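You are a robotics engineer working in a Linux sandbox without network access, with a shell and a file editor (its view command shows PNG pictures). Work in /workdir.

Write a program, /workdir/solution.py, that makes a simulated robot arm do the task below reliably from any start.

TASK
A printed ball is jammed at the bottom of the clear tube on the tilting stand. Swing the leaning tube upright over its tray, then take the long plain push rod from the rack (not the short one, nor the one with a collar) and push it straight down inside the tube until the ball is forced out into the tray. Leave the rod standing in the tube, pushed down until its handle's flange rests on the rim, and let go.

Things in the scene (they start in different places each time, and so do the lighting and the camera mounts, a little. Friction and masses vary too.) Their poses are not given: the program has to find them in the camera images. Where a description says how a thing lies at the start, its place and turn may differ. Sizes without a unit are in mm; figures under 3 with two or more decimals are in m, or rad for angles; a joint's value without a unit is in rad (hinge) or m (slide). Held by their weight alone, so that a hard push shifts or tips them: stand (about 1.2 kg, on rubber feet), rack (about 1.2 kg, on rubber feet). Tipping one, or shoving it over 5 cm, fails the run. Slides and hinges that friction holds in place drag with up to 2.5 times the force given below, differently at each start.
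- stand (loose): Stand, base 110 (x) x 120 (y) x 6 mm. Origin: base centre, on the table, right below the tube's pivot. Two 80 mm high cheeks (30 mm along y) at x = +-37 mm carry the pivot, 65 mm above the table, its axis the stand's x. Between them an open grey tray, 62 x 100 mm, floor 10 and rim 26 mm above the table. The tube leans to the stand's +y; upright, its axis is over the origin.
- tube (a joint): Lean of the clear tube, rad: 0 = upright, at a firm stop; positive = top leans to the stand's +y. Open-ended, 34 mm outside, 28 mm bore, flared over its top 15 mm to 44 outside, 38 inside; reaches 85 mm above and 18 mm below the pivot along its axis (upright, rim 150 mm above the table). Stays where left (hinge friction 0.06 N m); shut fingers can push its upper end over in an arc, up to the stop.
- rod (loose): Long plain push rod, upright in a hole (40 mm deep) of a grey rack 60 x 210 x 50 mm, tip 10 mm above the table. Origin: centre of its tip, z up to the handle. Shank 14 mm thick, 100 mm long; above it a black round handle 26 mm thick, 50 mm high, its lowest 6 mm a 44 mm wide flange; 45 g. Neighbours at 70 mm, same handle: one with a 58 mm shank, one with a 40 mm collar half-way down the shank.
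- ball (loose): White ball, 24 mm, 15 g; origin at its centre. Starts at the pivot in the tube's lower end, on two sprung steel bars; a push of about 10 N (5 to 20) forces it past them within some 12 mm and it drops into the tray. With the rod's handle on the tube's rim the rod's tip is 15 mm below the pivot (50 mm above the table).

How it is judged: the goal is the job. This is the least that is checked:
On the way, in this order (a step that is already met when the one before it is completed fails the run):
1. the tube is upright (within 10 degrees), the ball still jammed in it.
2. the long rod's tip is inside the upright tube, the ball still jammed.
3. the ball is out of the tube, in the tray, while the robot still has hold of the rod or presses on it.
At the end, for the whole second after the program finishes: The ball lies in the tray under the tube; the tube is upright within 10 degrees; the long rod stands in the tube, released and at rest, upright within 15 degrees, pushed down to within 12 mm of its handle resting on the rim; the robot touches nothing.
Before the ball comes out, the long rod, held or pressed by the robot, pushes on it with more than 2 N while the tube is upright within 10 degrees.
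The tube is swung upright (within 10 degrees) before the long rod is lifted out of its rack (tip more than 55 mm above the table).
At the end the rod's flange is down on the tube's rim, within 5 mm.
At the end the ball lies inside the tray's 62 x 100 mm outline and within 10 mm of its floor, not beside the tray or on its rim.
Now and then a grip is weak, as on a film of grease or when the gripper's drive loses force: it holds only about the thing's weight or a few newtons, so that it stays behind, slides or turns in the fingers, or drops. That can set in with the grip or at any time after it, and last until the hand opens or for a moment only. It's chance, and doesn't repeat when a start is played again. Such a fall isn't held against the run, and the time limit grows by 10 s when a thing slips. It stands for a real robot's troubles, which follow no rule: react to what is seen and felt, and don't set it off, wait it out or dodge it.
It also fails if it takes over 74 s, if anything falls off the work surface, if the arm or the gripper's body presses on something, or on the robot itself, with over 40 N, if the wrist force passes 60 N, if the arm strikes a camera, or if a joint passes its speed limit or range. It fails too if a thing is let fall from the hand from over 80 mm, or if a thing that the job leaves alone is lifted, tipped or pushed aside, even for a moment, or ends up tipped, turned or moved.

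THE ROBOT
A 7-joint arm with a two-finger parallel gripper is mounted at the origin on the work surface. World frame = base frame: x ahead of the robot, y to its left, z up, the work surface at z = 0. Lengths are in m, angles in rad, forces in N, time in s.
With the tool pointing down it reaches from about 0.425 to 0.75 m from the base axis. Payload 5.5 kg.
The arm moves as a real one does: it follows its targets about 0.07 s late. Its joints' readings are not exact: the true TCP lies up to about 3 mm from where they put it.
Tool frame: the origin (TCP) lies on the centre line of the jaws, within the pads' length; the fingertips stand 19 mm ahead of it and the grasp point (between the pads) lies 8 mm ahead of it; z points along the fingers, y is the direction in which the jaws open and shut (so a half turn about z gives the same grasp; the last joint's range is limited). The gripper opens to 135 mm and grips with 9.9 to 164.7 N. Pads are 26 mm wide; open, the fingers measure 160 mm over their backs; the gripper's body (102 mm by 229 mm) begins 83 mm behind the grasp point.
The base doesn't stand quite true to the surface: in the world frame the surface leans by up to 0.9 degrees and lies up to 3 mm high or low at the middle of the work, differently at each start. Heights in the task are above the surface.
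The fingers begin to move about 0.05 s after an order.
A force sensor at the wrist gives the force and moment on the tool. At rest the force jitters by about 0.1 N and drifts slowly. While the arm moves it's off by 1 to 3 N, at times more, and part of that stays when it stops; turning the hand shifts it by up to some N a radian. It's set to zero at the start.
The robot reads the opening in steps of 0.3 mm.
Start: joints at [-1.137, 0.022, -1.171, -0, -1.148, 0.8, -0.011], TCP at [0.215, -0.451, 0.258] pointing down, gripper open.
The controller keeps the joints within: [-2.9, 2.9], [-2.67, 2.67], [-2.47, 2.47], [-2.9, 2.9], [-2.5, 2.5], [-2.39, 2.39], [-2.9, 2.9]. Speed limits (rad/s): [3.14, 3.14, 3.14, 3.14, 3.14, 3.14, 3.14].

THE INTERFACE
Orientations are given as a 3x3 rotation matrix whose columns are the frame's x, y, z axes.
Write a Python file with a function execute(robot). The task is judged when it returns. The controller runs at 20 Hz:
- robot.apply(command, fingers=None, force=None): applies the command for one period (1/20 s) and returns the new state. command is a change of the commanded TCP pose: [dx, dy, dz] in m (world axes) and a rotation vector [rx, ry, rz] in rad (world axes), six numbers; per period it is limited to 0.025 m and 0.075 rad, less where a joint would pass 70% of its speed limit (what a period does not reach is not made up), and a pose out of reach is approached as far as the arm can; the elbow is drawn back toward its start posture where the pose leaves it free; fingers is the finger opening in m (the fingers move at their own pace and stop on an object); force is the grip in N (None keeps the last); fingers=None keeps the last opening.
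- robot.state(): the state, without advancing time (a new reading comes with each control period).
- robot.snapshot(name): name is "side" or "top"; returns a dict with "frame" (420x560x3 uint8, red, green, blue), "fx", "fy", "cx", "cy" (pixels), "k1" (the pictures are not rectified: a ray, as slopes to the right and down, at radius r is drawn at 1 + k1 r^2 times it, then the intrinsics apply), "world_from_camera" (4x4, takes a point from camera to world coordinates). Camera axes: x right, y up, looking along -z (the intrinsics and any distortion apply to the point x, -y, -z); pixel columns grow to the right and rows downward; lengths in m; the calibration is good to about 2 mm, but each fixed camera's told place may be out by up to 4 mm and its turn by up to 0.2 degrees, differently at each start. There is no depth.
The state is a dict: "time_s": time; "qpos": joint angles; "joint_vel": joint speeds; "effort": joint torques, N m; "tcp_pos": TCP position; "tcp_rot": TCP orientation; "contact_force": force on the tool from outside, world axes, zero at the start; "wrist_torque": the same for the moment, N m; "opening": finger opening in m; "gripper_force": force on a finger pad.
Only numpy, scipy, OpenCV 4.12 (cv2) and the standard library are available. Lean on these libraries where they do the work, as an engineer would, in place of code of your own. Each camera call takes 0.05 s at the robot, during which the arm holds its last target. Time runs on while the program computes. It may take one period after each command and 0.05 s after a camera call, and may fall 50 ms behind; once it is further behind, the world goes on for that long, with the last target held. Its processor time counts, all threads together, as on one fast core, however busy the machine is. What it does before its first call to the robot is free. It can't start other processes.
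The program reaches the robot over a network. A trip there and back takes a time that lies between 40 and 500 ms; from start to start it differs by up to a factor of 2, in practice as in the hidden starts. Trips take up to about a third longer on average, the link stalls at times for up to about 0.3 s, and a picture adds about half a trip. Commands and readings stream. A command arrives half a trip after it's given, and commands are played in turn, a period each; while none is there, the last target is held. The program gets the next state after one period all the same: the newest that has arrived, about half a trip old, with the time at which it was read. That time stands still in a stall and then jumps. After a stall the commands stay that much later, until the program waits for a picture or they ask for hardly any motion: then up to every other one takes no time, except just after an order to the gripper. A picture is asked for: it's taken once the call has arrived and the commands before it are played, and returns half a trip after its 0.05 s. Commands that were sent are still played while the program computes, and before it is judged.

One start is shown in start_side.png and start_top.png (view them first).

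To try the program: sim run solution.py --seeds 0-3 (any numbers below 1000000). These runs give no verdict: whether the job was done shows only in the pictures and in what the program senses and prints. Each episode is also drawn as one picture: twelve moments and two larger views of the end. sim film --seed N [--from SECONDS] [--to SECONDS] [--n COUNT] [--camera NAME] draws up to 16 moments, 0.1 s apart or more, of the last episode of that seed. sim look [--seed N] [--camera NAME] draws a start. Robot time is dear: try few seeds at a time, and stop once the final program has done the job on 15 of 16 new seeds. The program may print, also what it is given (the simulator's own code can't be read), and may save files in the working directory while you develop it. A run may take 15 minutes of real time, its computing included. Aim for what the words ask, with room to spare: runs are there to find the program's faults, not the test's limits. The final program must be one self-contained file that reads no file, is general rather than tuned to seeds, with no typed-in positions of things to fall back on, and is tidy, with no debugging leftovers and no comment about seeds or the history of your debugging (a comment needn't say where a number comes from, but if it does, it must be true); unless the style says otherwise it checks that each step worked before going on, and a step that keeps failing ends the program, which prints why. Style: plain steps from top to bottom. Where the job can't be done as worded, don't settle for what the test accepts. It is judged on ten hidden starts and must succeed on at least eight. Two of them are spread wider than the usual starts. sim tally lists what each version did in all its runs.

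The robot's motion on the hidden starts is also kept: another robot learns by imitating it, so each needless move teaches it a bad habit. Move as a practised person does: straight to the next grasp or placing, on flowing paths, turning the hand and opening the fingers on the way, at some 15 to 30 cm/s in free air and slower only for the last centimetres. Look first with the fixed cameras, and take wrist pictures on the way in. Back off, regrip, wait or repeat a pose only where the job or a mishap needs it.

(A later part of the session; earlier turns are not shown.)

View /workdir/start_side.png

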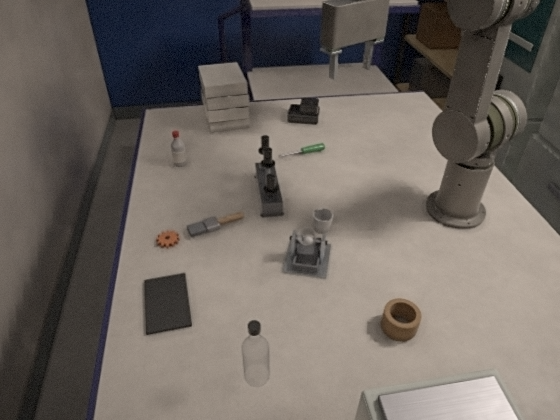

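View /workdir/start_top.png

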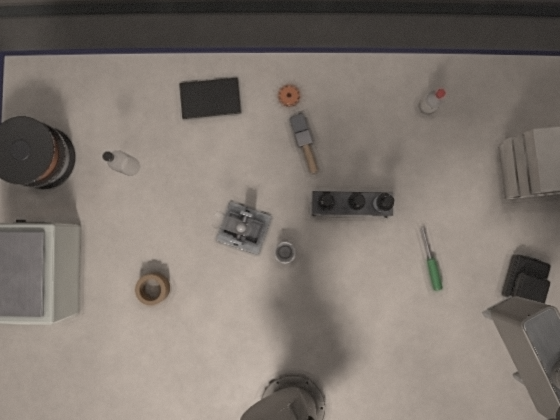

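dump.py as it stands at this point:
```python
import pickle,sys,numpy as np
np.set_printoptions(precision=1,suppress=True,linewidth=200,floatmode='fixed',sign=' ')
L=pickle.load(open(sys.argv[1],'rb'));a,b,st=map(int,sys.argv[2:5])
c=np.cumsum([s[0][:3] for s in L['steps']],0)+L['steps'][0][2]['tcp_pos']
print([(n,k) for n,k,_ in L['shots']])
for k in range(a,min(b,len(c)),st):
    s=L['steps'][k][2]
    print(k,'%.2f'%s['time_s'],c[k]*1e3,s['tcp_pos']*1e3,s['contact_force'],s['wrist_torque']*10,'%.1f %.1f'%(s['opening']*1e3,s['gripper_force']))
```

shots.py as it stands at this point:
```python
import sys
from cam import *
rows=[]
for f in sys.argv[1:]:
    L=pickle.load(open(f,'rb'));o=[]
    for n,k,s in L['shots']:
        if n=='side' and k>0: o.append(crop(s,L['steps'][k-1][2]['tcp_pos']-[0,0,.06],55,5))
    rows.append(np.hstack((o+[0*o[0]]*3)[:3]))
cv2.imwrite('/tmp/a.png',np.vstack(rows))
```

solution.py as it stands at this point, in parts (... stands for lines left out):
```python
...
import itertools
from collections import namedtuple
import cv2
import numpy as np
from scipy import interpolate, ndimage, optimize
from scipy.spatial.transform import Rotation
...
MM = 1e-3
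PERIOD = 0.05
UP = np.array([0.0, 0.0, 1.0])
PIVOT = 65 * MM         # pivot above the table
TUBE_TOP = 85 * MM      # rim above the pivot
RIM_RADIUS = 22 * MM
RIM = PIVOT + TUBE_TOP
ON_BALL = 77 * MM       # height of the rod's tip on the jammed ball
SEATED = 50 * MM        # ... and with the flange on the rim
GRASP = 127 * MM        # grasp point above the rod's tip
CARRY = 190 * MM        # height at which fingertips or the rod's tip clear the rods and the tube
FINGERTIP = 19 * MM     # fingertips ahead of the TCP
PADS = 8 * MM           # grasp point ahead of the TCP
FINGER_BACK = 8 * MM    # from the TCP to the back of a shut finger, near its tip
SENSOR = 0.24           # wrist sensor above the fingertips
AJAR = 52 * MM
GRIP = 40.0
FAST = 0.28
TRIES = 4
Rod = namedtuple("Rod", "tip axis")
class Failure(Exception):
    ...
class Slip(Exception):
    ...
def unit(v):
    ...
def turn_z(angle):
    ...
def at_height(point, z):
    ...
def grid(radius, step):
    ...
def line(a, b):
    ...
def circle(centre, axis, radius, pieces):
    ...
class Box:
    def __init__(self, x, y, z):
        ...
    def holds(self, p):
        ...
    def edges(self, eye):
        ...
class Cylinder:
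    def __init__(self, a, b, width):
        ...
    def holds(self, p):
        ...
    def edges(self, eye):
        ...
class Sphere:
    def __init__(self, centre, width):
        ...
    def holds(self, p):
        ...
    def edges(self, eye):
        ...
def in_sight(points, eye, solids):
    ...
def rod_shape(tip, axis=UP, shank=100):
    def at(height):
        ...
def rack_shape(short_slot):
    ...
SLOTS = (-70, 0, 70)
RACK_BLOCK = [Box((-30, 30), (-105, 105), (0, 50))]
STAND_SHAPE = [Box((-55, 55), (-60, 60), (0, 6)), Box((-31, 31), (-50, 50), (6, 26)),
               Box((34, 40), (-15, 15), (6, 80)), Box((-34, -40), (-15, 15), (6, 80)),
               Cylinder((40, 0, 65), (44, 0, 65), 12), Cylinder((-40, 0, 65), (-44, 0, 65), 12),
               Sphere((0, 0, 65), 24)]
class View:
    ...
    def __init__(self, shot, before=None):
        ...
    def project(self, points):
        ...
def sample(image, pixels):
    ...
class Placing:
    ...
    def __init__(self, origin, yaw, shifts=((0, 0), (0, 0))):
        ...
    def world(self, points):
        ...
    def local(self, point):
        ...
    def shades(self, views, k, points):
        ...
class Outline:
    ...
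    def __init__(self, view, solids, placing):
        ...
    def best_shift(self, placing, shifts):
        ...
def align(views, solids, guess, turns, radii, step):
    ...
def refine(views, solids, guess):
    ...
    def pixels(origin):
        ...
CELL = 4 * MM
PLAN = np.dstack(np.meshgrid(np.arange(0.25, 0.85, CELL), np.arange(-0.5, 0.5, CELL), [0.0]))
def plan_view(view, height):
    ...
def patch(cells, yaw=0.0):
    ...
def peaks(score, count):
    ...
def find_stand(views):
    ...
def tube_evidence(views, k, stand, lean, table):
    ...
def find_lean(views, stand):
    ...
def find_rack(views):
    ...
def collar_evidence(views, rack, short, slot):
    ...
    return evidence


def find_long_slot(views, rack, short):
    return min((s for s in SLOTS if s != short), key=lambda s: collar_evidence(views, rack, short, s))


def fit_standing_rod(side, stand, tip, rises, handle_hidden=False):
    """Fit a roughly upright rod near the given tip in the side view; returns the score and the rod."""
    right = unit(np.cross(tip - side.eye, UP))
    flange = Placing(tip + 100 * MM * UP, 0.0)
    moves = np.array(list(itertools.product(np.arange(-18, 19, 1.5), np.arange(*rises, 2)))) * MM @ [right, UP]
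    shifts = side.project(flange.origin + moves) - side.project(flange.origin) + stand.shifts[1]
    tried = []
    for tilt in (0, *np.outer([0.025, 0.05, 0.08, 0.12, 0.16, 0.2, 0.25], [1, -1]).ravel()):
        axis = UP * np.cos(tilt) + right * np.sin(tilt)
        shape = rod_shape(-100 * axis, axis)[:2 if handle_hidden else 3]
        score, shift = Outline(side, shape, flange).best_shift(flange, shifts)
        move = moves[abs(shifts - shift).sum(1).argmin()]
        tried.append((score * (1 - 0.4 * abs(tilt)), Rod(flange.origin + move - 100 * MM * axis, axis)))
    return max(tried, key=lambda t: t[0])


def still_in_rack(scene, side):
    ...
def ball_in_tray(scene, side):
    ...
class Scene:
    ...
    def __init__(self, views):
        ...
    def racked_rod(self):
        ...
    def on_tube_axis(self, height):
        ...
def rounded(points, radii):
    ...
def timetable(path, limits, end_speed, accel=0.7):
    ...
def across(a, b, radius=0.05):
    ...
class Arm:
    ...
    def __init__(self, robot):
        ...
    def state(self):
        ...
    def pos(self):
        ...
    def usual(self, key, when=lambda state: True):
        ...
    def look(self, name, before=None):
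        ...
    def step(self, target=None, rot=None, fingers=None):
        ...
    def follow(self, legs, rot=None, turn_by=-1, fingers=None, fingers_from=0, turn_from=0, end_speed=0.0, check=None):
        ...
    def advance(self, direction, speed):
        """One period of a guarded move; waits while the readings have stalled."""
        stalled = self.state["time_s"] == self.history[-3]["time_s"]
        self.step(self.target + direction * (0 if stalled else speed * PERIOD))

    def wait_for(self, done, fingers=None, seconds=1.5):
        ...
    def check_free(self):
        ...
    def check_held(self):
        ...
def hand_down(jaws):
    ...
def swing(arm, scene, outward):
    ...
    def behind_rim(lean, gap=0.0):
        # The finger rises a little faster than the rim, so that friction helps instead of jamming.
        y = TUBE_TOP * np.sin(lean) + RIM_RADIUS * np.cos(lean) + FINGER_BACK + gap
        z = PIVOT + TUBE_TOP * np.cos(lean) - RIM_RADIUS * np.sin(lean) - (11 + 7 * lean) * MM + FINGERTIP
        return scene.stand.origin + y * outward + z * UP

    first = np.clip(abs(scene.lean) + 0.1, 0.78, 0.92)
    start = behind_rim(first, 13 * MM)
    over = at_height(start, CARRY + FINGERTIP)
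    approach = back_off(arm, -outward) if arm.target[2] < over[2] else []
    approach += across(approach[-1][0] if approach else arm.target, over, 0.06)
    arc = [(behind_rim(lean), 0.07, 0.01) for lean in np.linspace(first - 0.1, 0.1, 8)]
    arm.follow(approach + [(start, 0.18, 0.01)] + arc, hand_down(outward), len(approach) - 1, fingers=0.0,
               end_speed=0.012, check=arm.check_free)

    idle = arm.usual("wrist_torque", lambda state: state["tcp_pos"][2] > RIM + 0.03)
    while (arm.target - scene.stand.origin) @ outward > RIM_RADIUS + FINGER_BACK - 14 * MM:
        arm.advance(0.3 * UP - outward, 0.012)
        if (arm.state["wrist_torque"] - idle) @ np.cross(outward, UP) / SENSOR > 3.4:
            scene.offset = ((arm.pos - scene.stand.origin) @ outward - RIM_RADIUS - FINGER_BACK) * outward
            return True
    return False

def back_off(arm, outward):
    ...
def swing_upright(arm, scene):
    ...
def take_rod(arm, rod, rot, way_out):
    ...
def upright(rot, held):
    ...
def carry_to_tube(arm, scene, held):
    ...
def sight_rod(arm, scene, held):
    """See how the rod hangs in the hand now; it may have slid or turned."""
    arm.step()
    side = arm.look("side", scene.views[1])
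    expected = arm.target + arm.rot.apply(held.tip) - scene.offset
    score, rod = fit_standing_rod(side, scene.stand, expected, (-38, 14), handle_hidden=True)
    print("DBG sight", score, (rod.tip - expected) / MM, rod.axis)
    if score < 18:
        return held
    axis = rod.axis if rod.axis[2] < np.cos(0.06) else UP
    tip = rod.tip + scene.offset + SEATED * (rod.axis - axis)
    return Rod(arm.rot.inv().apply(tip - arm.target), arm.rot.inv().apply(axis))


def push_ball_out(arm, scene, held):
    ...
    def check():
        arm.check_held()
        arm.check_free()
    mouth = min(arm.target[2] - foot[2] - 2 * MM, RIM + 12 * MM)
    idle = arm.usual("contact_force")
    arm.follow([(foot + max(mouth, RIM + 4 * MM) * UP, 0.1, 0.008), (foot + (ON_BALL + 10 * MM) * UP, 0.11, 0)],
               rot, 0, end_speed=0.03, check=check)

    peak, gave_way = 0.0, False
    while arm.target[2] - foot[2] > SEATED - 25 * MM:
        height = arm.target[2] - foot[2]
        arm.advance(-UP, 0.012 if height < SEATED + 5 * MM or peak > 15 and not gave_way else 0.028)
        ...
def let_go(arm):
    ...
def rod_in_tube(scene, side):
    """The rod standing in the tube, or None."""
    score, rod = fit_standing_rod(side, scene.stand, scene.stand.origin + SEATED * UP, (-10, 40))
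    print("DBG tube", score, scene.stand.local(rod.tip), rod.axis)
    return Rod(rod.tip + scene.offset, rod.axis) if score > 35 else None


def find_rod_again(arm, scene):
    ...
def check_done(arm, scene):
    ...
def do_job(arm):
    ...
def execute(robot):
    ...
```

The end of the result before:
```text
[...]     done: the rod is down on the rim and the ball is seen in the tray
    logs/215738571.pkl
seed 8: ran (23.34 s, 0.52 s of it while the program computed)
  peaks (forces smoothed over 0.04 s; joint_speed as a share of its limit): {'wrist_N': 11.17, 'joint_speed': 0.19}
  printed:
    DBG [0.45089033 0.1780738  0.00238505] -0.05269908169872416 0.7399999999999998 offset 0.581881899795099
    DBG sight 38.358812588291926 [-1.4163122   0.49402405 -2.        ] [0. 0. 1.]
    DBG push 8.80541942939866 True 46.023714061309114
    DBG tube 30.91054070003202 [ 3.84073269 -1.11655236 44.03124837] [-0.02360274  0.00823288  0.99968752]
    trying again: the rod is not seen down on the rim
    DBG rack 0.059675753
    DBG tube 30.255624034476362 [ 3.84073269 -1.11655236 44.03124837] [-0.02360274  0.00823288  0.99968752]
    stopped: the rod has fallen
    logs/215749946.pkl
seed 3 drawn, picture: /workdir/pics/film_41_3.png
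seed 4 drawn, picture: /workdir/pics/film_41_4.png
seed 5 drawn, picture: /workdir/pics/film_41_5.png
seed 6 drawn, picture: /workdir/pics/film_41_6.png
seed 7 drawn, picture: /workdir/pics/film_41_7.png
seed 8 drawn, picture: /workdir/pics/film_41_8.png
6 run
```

```bash
cd /workdir; sed -i 's/for n,k,s in L/for n,k,s in L/; s/-\[0,0,.06\],55,5/-[0,0,.12],70,4/' shots.py; python3 shots.py logs/215749946.pkl logs/215706074.pkl; python3 dump.py logs/215749946.pkl 100 330 3
```

View /tmp/a.png

```text
[('top', 0), ('side', 0), ('side', 258), ('side', 340), ('side', 348), ('top', 409), ('side', 409)]
100 5.78 [ 452.8  214.6  157.6] [ 453.2  226.2  151.8] [ 1.0  2.0 -1.1] [ 3.1  0.2 -0.0] 0.3 0.6
103 5.93 [ 452.7  212.8  158.1] [ 453.2  218.0  157.3] [ 0.5  0.5 -0.3] [ 2.2  0.4  0.0] 0.3 0.6
106 6.08 [ 452.6  211.0  158.7] [ 453.6  215.4  159.1] [-0.3  1.0 -0.9] [ 2.9  1.6 -0.0] 0.3 0.6
109 6.23 [ 452.5  209.2  159.2] [ 454.1  213.4  160.1] [-0.5  1.5 -0.5] [ 3.0  2.6 -0.1] 0.3 0.6
112 6.38 [ 452.4  207.4  159.8] [ 454.6  211.8  161.2] [ 0.1  1.6 -0.8] [ 2.9  1.5 -0.1] 0.3 0.6
115 6.53 [ 452.3  205.6  160.3] [ 454.3  209.9  161.3] [ 1.1  1.7  1.6] [ 4.4 -1.6  0.2] 0.3 1.0
118 6.68 [ 452.3  205.3  160.9] [ 453.8  208.0  161.2] [ 1.4  5.6  1.3] [12.7 -2.0  0.2] 0.3 2.6
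121 6.83 [ 452.8  214.7  165.4] [ 453.2  206.0  161.2] [ 1.9  4.5  1.7] [11.4 -3.6  0.3] 0.3 2.4
124 6.99 [ 452.9  216.3  181.4] [ 452.7  204.3  161.3] [ 2.1  3.9  0.7] [ 8.6 -3.3  0.2] 0.3 1.7
127 7.13 [ 454.0  209.2  201.4] [ 449.9  206.8  163.0] [ 0.1  0.1 -0.4] [-0.7  0.8 -0.1] 0.3 0.0
130 7.28 [ 456.9  189.8  209.4] [ 451.5  212.9  175.3] [ 1.3 -0.0 -2.9] [ 0.1  0.2  0.1] 0.3 0.0
133 7.43 [ 461.8  154.7  210.2] [ 453.6  212.9  197.0] [-0.7  1.3  0.6] [ 0.9  0.3  0.1] 0.3 0.0
136 7.58 [ 466.6  113.1  211.0] [ 454.9  198.3  205.5] [ 0.3  1.4  0.6] [ 1.0  0.2  0.1] 15.8 0.0
139 7.73 [ 470.2   71.4  211.8] [ 460.9  168.4  211.5] [ 0.8  1.8  1.2] [ 0.9 -0.3  0.0] 45.0 0.0
142 7.88 [ 472.5   29.5  212.6] [ 463.9  126.9  212.8] [ 1.0  0.6 -0.2] [-0.2 -0.2  0.1] 51.7 0.0
145 8.03 [473.5 -12.4 213.4] [ 467.7   85.0  213.7] [ 0.3  1.2 -0.3] [-0.2 -0.3  0.1] 52.0 0.0
148 8.18 [472.9 -54.3 214.3] [ 470.5   43.2  214.5] [-1.8 -1.4 -0.2] [-0.2 -0.3 -0.0] 52.0 0.0
151 8.33 [470.7 -96.1 215.1] [ 471.9    1.4  215.0] [ 1.9  0.4  1.0] [-0.2 -0.2 -0.0] 52.0 0.0
154 8.48 [ 466.7 -137.8  215.9] [470.2 -40.2 215.0] [ 0.7  0.7 -2.3] [-0.3 -0.4  0.1] 52.0 0.0
157 8.63 [ 460.9 -179.3  216.7] [467.8 -81.7 216.2] [-0.3  1.3  1.7] [ 0.0  0.2  0.1] 52.0 0.0
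160 8.78 [ 452.9 -220.5  217.6] [ 465.3 -123.4  217.2] [-0.0  2.6  0.2] [-0.2 -0.2  0.0] 52.0 0.0
163 8.93 [ 444.8 -258.4  218.3] [ 460.1 -164.7  218.0] [ 2.0  0.3 -2.7] [-0.2 -0.2  0.1] 52.0 0.0
166 9.08 [ 439.7 -281.7  214.4] [ 453.0 -205.8  218.9] [-0.1 -0.1  1.8] [-0.1 -0.0  0.2] 52.0 0.0
169 9.23 [ 437.5 -291.9  198.7] [ 444.6 -245.5  219.7] [-0.1 -0.3 -1.3] [-0.9  0.1  0.2] 52.0 0.0
172 9.38 [ 437.3 -292.9  176.4] [ 438.5 -274.2  218.4] [ 1.7 -0.8  1.7] [-1.6 -0.1  0.0] 52.0 0.0
175 9.53 [ 437.3 -292.9  161.0] [ 435.6 -288.7  209.9] [-0.9  0.7  1.8] [-0.6  0.5  0.3] 52.0 0.0
178 9.68 [ 437.3 -292.9  149.1] [ 436.5 -293.4  186.9] [-0.4 -0.7  0.7] [-0.5 -0.1 -0.0] 52.0 0.0
181 9.83 [ 437.3 -292.9  145.6] [ 436.4 -293.4  166.7] [ 1.5  0.1 -0.7] [-0.2  0.1  0.0] 52.0 0.0
184 9.98 [ 437.3 -292.9  145.6] [ 436.8 -293.6  154.0] [ 0.8 -0.6 -0.1] [-0.1  0.1  0.0] 52.0 0.0
187 10.13 [ 437.3 -292.9  145.6] [ 436.8 -293.6  146.3] [ 0.4  0.5 -0.6] [-0.2  0.2  0.1] 51.4 0.0
190 10.28 [ 437.3 -292.9  145.6] [ 436.9 -293.6  146.1] [ 0.4  0.0  0.5] [-0.6  0.4 -0.1] 26.9 0.0
193 10.43 [ 437.3 -292.9  149.0] [ 437.2 -293.4  146.1] [ 0.3  0.0  0.4] [-0.6  0.7  0.0] 25.4 40.0
196 10.58 [ 437.3 -292.9  162.1] [ 437.2 -293.4  146.1] [ 0.3  0.1  0.2] [-0.1  0.6  0.0] 25.4 40.0
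199 10.73 [ 437.3 -292.9  175.4] [ 437.2 -293.4  146.1] [ 0.3  0.1  0.1] [ 0.1  0.7  0.0] 25.4 40.0
202 10.88 [ 437.3 -292.9  189.2] [ 438.7 -294.4  154.1] [-1.0  2.1 -2.6] [ 5.4  4.4  0.0] 25.4 40.0
205 11.03 [ 437.3 -292.9  213.9] [ 438.4 -294.3  168.9] [ 0.3  0.8 -1.6] [ 0.6  1.1 -0.1] 25.4 40.0
208 11.18 [ 437.3 -292.9  246.5] [ 438.1 -294.0  183.4] [ 0.1  0.1 -0.4] [-0.3  0.2  0.0] 25.4 40.0
211 11.33 [ 437.3 -292.9  279.1] [ 437.7 -293.8  204.5] [ 0.2 -1.0 -1.4] [-0.3  0.2  0.0] 25.4 40.0
214 11.48 [ 437.6 -291.6  309.6] [ 438.2 -294.1  238.7] [ 1.4 -0.8 -0.6] [-0.4  0.3  0.1] 25.4 40.0
217 11.63 [ 440.0 -280.8  326.5] [ 438.1 -294.0  271.9] [ 1.2  0.4 -1.6] [-0.2  0.2  0.1] 25.4 40.0
220 11.78 [ 445.2 -257.3  332.0] [ 436.8 -293.1  303.7] [ 1.0 -0.4  1.2] [-0.2 -0.0  0.0] 25.4 40.0
223 11.93 [ 452.9 -219.5  331.6] [ 436.6 -287.3  325.3] [ 0.8 -0.4  0.0] [-1.3  0.8  0.1] 25.4 40.0
226 12.08 [ 459.9 -178.6  331.1] [ 443.9 -269.4  331.1] [ 3.8 -0.7 -2.9] [-2.4 -1.5  0.1] 25.4 40.0
229 12.23 [ 465.3 -137.4  330.7] [ 449.1 -233.9  333.3] [-0.2 -0.8 -0.1] [-0.4  0.7  0.0] 25.4 40.0
232 12.38 [469.2 -96.1 330.3] [ 456.7 -193.0  333.0] [ 1.7 -0.8  0.8] [-0.4 -0.1  0.1] 25.4 40.0
235 12.53 [471.4 -54.6 329.8] [ 462.8 -151.8  332.6] [ 0.6  0.8 -1.0] [-0.3 -0.2  0.1] 25.4 40.0
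238 12.68 [471.8 -13.1 329.4] [ 467.3 -110.5  332.2] [-0.3  0.3 -1.0] [-0.4 -0.2  0.1] 25.4 40.0
241 12.83 [ 470.4   28.4  328.9] [470.1 -69.1 331.8] [ 0.6  0.6  0.1] [-0.2 -0.1  0.0] 25.4 40.0
244 12.98 [ 466.9   69.7  328.5] [471.2 -27.6 331.4] [ 0.2 -0.2 -1.3] [-0.5 -0.4  0.1] 25.4 40.0
247 13.13 [ 461.4  110.9  328.1] [ 470.4   13.9  331.0] [ 1.9 -0.3 -1.1] [-0.4 -0.0  0.1] 25.4 40.0
250 13.28 [ 455.6  148.2  327.7] [ 467.3   55.2  330.7] [ 0.8  2.8 -0.0] [-0.2 -0.3 -0.0] 25.4 40.0
253 13.43 [ 452.1  171.0  327.5] [ 460.7   96.1  330.7] [-0.0 -0.1 -0.0] [-0.2 -0.3  0.1] 25.4 40.0
256 13.58 [ 450.9  178.7  327.4] [ 452.8  134.9  329.1] [ 0.6  0.3 -0.5] [ 0.5  0.4  0.1] 25.4 40.0
259 14.08 [ 451.1  178.6  324.2] [ 450.3  178.3  328.1] [ 0.4  0.3 -0.7] [-0.1 -0.1  0.1] 25.4 40.0
262 14.23 [ 451.8  178.3  310.6] [ 449.4  178.0  323.7] [ 0.0 -0.6  1.5] [-0.6  1.3  0.2] 25.4 40.0
265 14.38 [ 452.3  178.2  295.7] [ 451.9  178.9  306.7] [ 1.0  1.0 -0.5] [-0.3 -0.2  0.1] 25.4 40.0
268 14.53 [ 452.3  178.2  279.9] [ 452.9  179.3  291.9] [ 0.7  0.7  0.3] [-0.1  0.0 -0.1] 25.4 40.0
271 14.68 [ 452.3  178.2  264.0] [ 453.2  179.4  276.5] [-0.4 -2.2  0.2] [-6.0  1.0 -0.0] 25.4 40.0
274 14.83 [ 452.3  178.2  248.2] [ 452.4  179.1  260.7] [ 0.2 -1.0 -1.0] [-6.3  0.1  0.2] 25.4 40.0
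277 14.98 [ 452.3  178.2  232.5] [ 451.7  178.8  244.7] [ 0.7 -2.1  0.9] [-8.8 -1.2  0.0] 25.4 40.0
280 15.13 [ 452.3  178.2  225.0] [ 450.7  178.5  229.9] [ 1.9 -2.3 -1.1] [-10.8  -3.2   0.1] 25.4 40.0
283 15.28 [ 452.3  178.2  220.8] [ 450.3  178.3  224.0] [ 1.8 -2.8  0.3] [-12.7  -2.9   0.3] 25.4 40.0
286 15.43 [ 452.3  178.2  216.6] [ 451.3  178.4  220.2] [ 0.6 -3.6  0.7] [-14.6  -1.8   0.1] 25.4 40.0
289 15.58 [ 452.3  178.2  212.4] [ 451.7  178.2  216.0] [ 0.5 -3.1  1.0] [-15.0  -0.6   0.1] 25.4 40.0
292 15.73 [ 452.3  178.2  208.2] [ 452.0  178.0  211.8] [ 0.6 -3.9  0.8] [-13.4   0.2   0.2] 25.4 40.0
295 15.88 [ 452.3  178.2  204.0] [ 452.7  177.8  208.4] [ 0.7 -4.0  8.0] [-13.7   1.8   0.2] 25.4 40.0
298 16.03 [ 452.3  178.2  199.8] [ 452.5  177.7  204.0] [ 0.1 -4.1  3.9] [-14.3   1.4   0.2] 25.4 40.0
301 16.18 [ 452.3  178.2  195.6] [ 452.3  177.7  199.2] [-0.0 -0.4 -0.5] [-3.5  1.0 -0.1] 25.4 40.0
304 16.33 [ 452.3  178.2  193.0] [ 452.6  177.8  195.0] [ 0.7 -0.7 -0.3] [-3.1  0.5  0.2] 25.4 40.0
307 16.48 [ 452.3  178.2  191.2] [ 452.6  177.8  193.0] [ 0.3 -0.2 -0.3] [-3.1  0.2  0.1] 25.4 40.0
310 16.63 [ 452.3  178.2  189.4] [ 452.6  177.8  191.3] [ 0.4 -0.5 -0.3] [-2.7  0.2  0.1] 25.4 40.0
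313 16.78 [ 452.3  178.2  187.6] [ 452.6  177.8  189.5] [ 0.6 -0.1  0.3] [-2.4  0.0  0.1] 25.4 40.0
316 16.93 [ 452.3  178.2  185.8] [ 452.5  177.8  187.7] [ 0.6  0.1  0.3] [-2.3  0.0  0.1] 25.4 40.0
319 17.08 [ 452.3  178.2  184.0] [ 452.5  177.8  185.9] [ 0.5 -0.3  0.2] [-2.1 -0.1  0.0] 25.4 40.0
322 17.23 [ 452.3  178.2  183.4] [ 452.6  177.8  185.0] [-2.1 -0.3 13.4] [-3.6  5.5 -0.1] 25.4 40.0
325 17.38 [ 452.3  178.2  184.2] [ 452.7  177.9  184.2] [ 0.6  0.2  0.0] [-0.2  0.2  0.2] 46.3 0.0
328 17.53 [ 452.3  178.2  196.2] [ 452.8  177.9  184.3] [-1.2 -0.7 -2.4] [-0.8  1.9  0.2] 51.7 0.0
```

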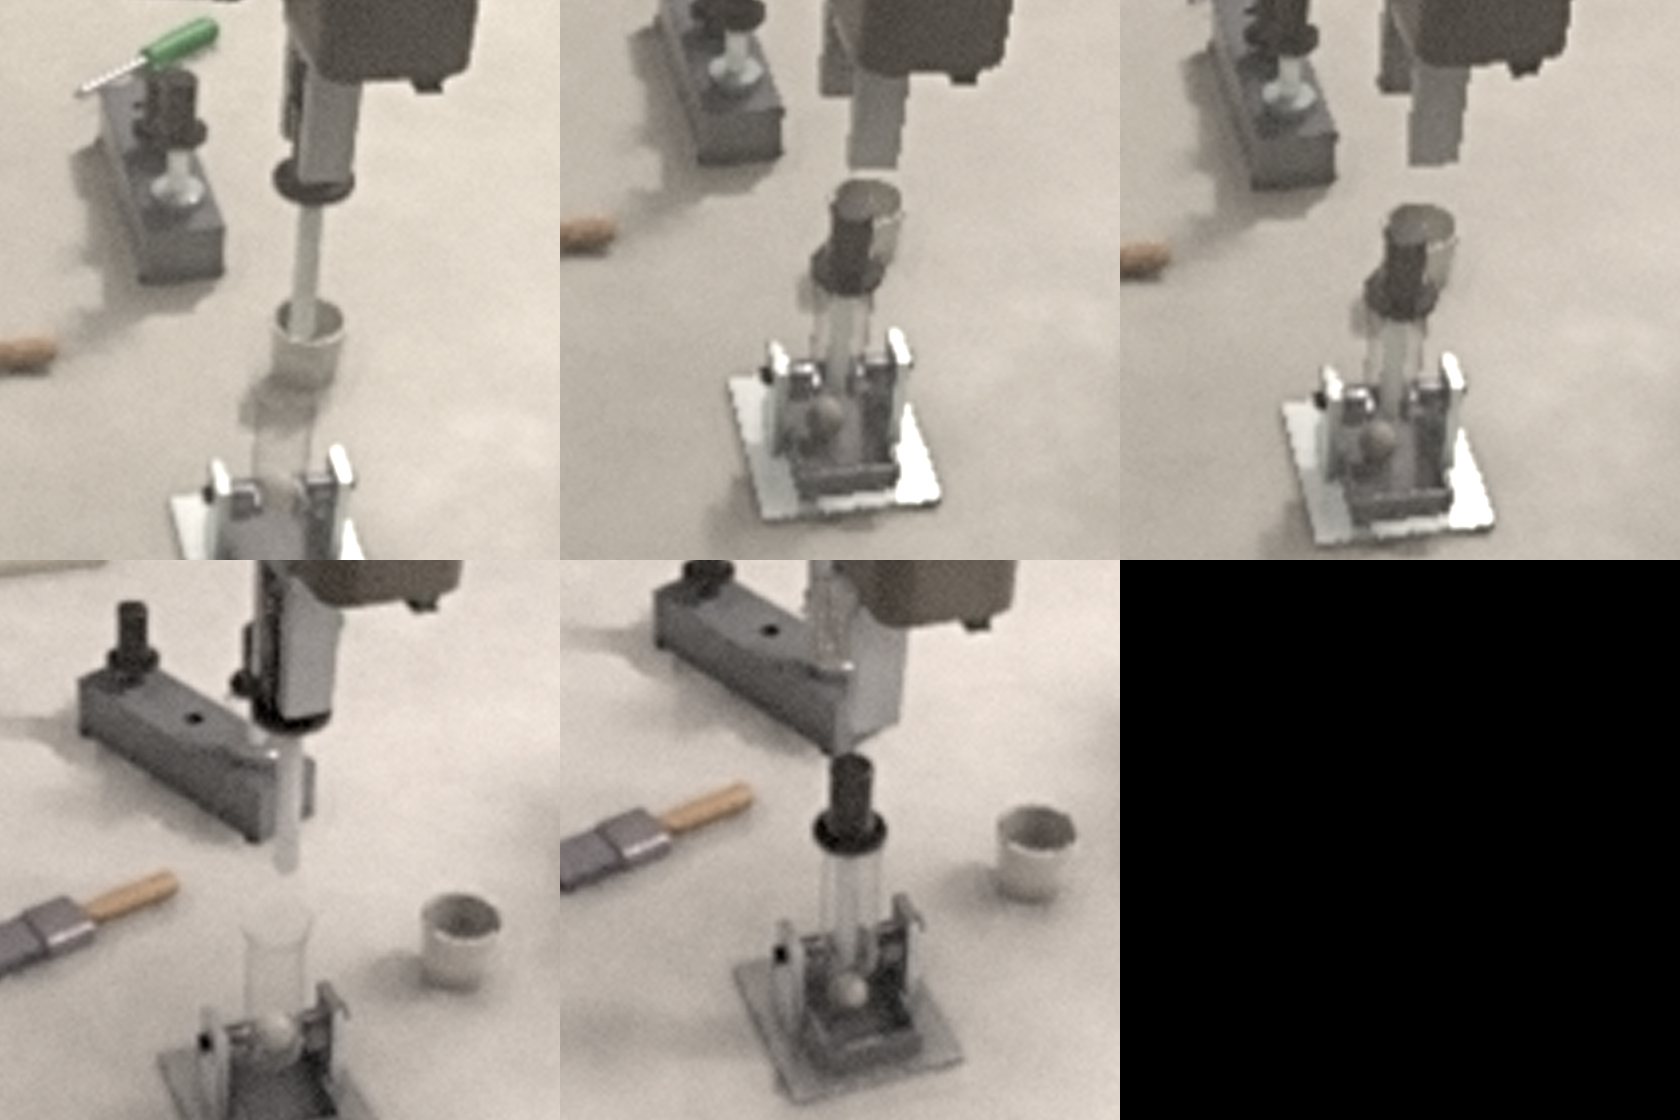

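```bash
cd /workdir; cat > t9.py <<'E'
import pickle,glob,sys,time
from solution import *
np.set_printoptions(precision=1,suppress=True,linewidth=200,floatmode='fixed',sign=' ')
for f in sys.argv[1:]:
    L=pickle.load(open(f,'rb'));V=[View(s[2]) for s in L['shots'][:2]];st=find_stand(V)
    S=[(k,View(s)) for n,k,s in L['shots'] if n=='side']
    if len(S)<2: continue
    v=S[1][1];o=Outline(v,STAND_SHAPE[:-1],st)
    g=grid(8,.25)*MM@st.axes[:,:2].T;c=st.origin+.03*UP;sh=v.project(c+g)-v.project(c)+st.shifts[1]
    mv=[g[abs(sh-Outline(w,STAND_SHAPE[:-1],st).best_shift(st,sh)[1]).sum(1).argmin()]@st.axes/MM for w in(V[1],v)]
    P=np.array([st.local(s[2]['tcp_pos']) for s in L['steps']]);T=np.array([s[2]['wrist_torque']@st.axes for s in L['steps']]);F=np.array([s[2]['contact_force']@st.axes for s in L['steps']]);op=np.array([s[2]['opening'] for s in L['steps']])
    sw=(op<.002)&(P[:,2]<170)&(P[:,1]>0);k=np.argmax(sw&(T[:,0]/.24>3.4)&(P[:,1]<40));ins=(abs(op-.026)<.002)&(np.hypot(*P[:,:2].T)<15)&(P[:,2]<280)&(P[:,2]>215)
    j=np.flatnonzero(ins)[np.hypot(*T[ins,:2].T).argmax()] if ins.any() else 0
    print(f,'moved',(mv[1]-mv[0])[:2],'touch %.1f min %.1f'%(P[k,1],P[sw,1].min()),'Fmax %.1f'%(T[sw,0].max()/.24),'creepmax %.1f'%(T[max(k-14,0):k-1,0].max()/.24),'insert',P[j],np.array([-T[j,1],T[j,0]])/.35,'max lead %.1f'%0)
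E
python3 t9.py logs/*
```

```text
logs/215704504.pkl moved [ 0.0  0.0] touch 30.4 min 28.8 Fmax 4.6 creepmax 1.6 insert [   1.8    1.2  278.7] [ 0.0 -0.1] max lead 0.0
logs/215705127.pkl moved [ 1.0 -2.5] touch 31.0 min 27.3 Fmax 4.9 creepmax 1.6 insert [ -0.2   1.3 232.2] [ 0.0 -0.1] max lead 0.0
logs/215706051.pkl moved [-0.2  0.0] touch 29.9 min 28.9 Fmax 3.6 creepmax 0.8 insert [  2.8  -4.0 215.4] [-0.4 -0.1] max lead 0.0
logs/215706074.pkl moved [-0.5 -2.0] touch 27.4 min 26.1 Fmax 5.3 creepmax 1.5 insert [  3.1  -2.9 266.1] [-0.4 -1.6] max lead 0.0
logs/215738571.pkl moved [-0.2 -0.0] touch 27.9 min 26.9 Fmax 4.3 creepmax 1.3 insert [  0.3  -2.2 243.3] [ 0.1 -0.1] max lead 0.0
logs/215749946.pkl moved [-1.8 -6.3] touch 30.6 min 26.2 Fmax 5.3 creepmax 1.8 insert [   0.1    0.5  219.2] [ 0.9 -4.3] max lead 0.0
```

```bash
cd /workdir; python3 - <<'E'
s=open('solution.py').read()
def rep(a,b):
    global s
    assert s.count(a)==1,a
    s=s.replace(a,b)
rep('''        """One period of a guarded move; waits while the readings have stalled."""
        stalled = self.state["time_s"] == self.history[-3]["time_s"]
        self.step(self.target + direction * (0 if stalled else speed * PERIOD))
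''','''        """One period of a guarded move. It slows down as the readings fall behind, to limit the overshoot."""
        behind = max((self.target - self.pos) @ unit(direction) / speed, 0.18)
        self.step(self.target + direction * speed * PERIOD * max((0.18 / behind) ** 2, 0.3))
''')
rep("/ SENSOR > 3.4:","/ SENSOR > 2.9:")
rep('''FINGER_BACK) * outward
            return True''','''FINGER_BACK) * outward
            # The commands still on their way nudge the stand along.
            scene.stand.origin -= max((arm.pos - arm.target) @ outward - 0.5 * MM, 0) * outward
            return True''')
rep('''def fit_standing_rod(side, stand, tip, rises, handle_hidden=False):
    """Fit a roughly upright rod near the given tip in the side view; returns the score and the rod."""
    right = unit(np.cross(tip - side.eye, UP))
''','''def fit_standing_rod(side, stand, tip, rises, right, handle_hidden=False):
    """Fit a roughly upright rod near the given tip in the side view; returns the score and the rod.

    One view gives no depth, so the rod is only moved and tilted upward and along the given line.
    """
    picture_right = unit(np.cross(tip - side.eye, UP))
    right = right if abs(right @ picture_right) > 0.5 else picture_right
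''')
rep("expected, (-38, 14), handle_hidden=True)","expected, (-38, 14), across_jaws, handle_hidden=True)")
rep("    score, rod = fit_standing_rod(side, scene.stand, expected","    across_jaws = unit(np.cross(arm.rot.as_matrix()[:, 1], UP))\n    score, rod = fit_standing_rod(side, scene.stand, expected")
rep('''    score, rod = fit_standing_rod(side, scene.stand, scene.stand.origin + SEATED * UP, (-10, 40))''','''    stand = scene.stand
    score, rod = fit_standing_rod(side, stand, stand.origin + SEATED * UP, (-10, 40), stand.axes[:, 0])''')
rep("score > 35","score > 24")
rep("0.012 if height < SEATED + 5 * MM or peak > 15 and not gave_way else 0.028","0.012 if height < SEATED + 6 * MM else 0.03")
open('solution.py','w').write(s)
E
cat > harness.txt <<'E'


_execute = execute
def execute(robot):
    import pickle, time
    log = {'steps': [], 'shots': []}
    mode = globals().get('MODE', '')
    f = dict(grip=None, phase=0, want=None, n=0)
    class R:
        def state(s): return robot.state()
        def snapshot(s, n):
            r = robot.snapshot(n); log['shots'].append((n, len(log['steps']), r)); return r
        def apply(s, c, fingers=None, force=None):
            if fingers is not None: f['want'] = fingers
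            st = robot.state(); p = st['tcp_pos']
            if f['grip'] is None and st['gripper_force'] > 20 and st['opening'] > .02: f['grip'] = p.copy()
            if mode and f['grip'] is not None:
                d = p - f['grip']
                if f['phase'] == 0 and (mode in ('stay', 'slide') or mode == 'drop' and d[1] > DROP_AT or mode == 'tube' and d[1] > .15 and p[2] < .28):
                    f['phase'] = 1
                if f['phase'] == 1:
                    fingers = .031; f['n'] += 1
                    if d[2] > .03 if mode == 'stay' else d[2] > .003 if mode == 'slide' else f['n'] > 6:
                        f['phase'] = 2; fingers = f['want']
            r = robot.apply(c, fingers, force); log['steps'].append((np.array(c), fingers, r))
            if f['phase'] in (1, 2):
                r = dict(r, opening=min(r['opening'], .026))
                if f['phase'] == 2 and f['want']: f['phase'] = 3
            return r
    try:
        _execute(R())
    finally:
        n = 'logs/%d.pkl' % (time.time_ns() // 10**6 % 10**9)
        pickle.dump(log, open(n, 'wb')); print(n)
E
cat > dev.sh <<'E'
(cat solution.py; echo "MODE='$2'; DROP_AT=${3:-0}"; cat harness.txt) > dev.py; sim run dev.py --seeds $1 | grep -v drawn | sed 's/(forces smoothed.*limit)//'
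E
mv logs/* old/; bash dev.sh 9 stay; bash dev.sh 10 slide; bash dev.sh 11 tube; bash dev.sh 16-19 drop 0.08
```

```text
seed 9: ran (22.41 s, 0.38 s of it while the program computed)
  peaks : {'wrist_N': 14.53, 'joint_speed': 0.19}
  printed:
    DBG [ 0.57808993  0.1802234  -0.00193961] 0.32269908169872413 0.6999999999999997 offset -2.474772441356486
    trying again: the rod is not between the fingers
    DBG rack 0.9869372
    DBG sight 39.714133434399116 [ -9.48358224  -3.17119217 -13.96875163] [0.0237071  0.00792736 0.99968752]
    DBG push 8.353317859936249 True 46.74539386070953
    DBG tube 52.52385497985627 [1.50000000e+00 1.41260125e-15 4.60000000e+01] [0. 0. 1.]
    done: the rod is down on the rim and the ball is seen in the tray
    logs/215904657.pkl
1 run
seed 10: stopped at 12.10 s: the force at the wrist passed 60 N (12.1 s, 0.47 s of it while the program computed)
  peaks : {'wrist_N': 61.31, 'joint_speed': 0.19}
  printed:
    DBG [ 0.55812776  0.05504324 -0.00223325] -0.7726990816987241 0.6199999999999999 offset 3.9276785410702897
    DBG sight 21.339529626751165 [ -1.78988637   1.74499422 -19.96875163] [ 0.01789886 -0.01744994  0.99968752]
    logs/215932412.pkl
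1 run
seed 11: ran (16.13 s, 0.36 s of it while the program computed)
  peaks : {'wrist_N': 40.53, 'joint_speed': 0.22}
  printed:
    DBG [ 0.50839069  0.11800819 -0.00124499] -0.8880972450961724 0.4999999999999999 offset 1.2023443836161016
    DBG sight 46.78333280484685 [ 1.89266839 -2.32761817  4.        ] [0. 0. 1.]
    DBG push 28.8695120482642 False 80.78261765775419
    DBG tube 50.71087741971999 [ 1.09979169e+01 -5.64082971e-14  4.21249740e+01] [-0.03153133  0.03877747  0.99875026]
    done: the rod is down on the rim and the ball is seen in the tray
    logs/215966965.pkl
1 run
seed 16: ran (19.82 s, 0.43 s of it while the program computed)
  peaks : {'wrist_N': 30.55, 'joint_speed': 0.21}
  printed:
    DBG [0.64223584 0.07750208 0.0012347 ] 0.06269908169872417 0.6999999999999997 offset 4.151920894700526
    DBG sight 15.899706454304289 [ 17.96463102   1.12784417 -36.        ] [0. 0. 1.]
    trying again: the rod is not between the fingers
    DBG rack 0.0804373
    DBG tube 43.88275411359877 [-6.93182066e+00 -2.98356474e-15  5.92772717e+01] [0.15900516 0.00998256 0.98722728]
    DBG sight 43.824037050055004 [2.99410517 0.18797403 8.        ] [0. 0. 1.]
    DBG push 28.46840839676509 False 51.68434506313074
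    DBG tube 39.40678144980831 [-2.49973959e+00  4.31217543e-15  4.80312484e+01] [0.02494828 0.00156629 0.99968752]
    done: the rod is down on the rim and the ball is seen in the tray
    logs/216006883.pkl
seed 17: ran (26.36 s, 0.46 s of it while the program computed)
  peaks : {'wrist_N': 5.98, 'joint_speed': 0.27}
  printed:
    DBG [0.56371649 0.25903628 0.00341996] 0.12269908169872414 0.5399999999999998 offset -4.258327767392091
    trying again: the rod is not between the fingers
    DBG rack 0.26098803
    DBG tube 38.249269830042465 [-6.49146940e+00 -3.06514357e-14  4.03198294e+01] [0.07931389 0.00978087 0.99680171]
    trying again: the rod is not between the fingers
    DBG rack 0.24135138
    DBG tube 38.37680159364438 [4.50000000e+00 9.73960477e-15 4.00000000e+01] [0. 0. 1.]
    trying again: the rod is not between the fingers
    DBG rack 0.09931119
    DBG tube 39.02345302197907 [5.00260409e-01 2.44704227e-14 4.00312484e+01] [0.02480946 0.00305947 0.99968752]
    trying again: the rod is not between the fingers
    DBG rack 0.17471641
    DBG tube 38.76896285847443 [2.00026041e+00 1.84099589e-14 4.00312484e+01] [0.02480946 0.00305947 0.99968752]
    stopped: the rod was not seated in 4 tries
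    logs/216013620.pkl
seed 18: ran (7.74 s, 0.42 s of it while the program computed)
  peaks : {'wrist_N': 5.67, 'joint_speed': 0.2}
  printed:
    stopped: the tube stopped short of upright
    logs/215982933.pkl
seed 19: ran (16.92 s, 0.42 s of it while the program computed)
  peaks : {'wrist_N': 4.54, 'joint_speed': 0.19}
  printed:
    DBG [0.4609884  0.13783012 0.00160303] -0.28269908169872415 1.0999999999999996 offset -5.434289294205301
    trying again: the rod is not between the fingers
    DBG rack -0.22131032
    DBG tube 10.091385693195946 [-2.13669331e+01 -3.15725451e-15  4.39933422e+01] [ 0.19078336 -0.05541853  0.98006658]
    stopped: the rod has fallen
    logs/216000193.pkl
4 run
```

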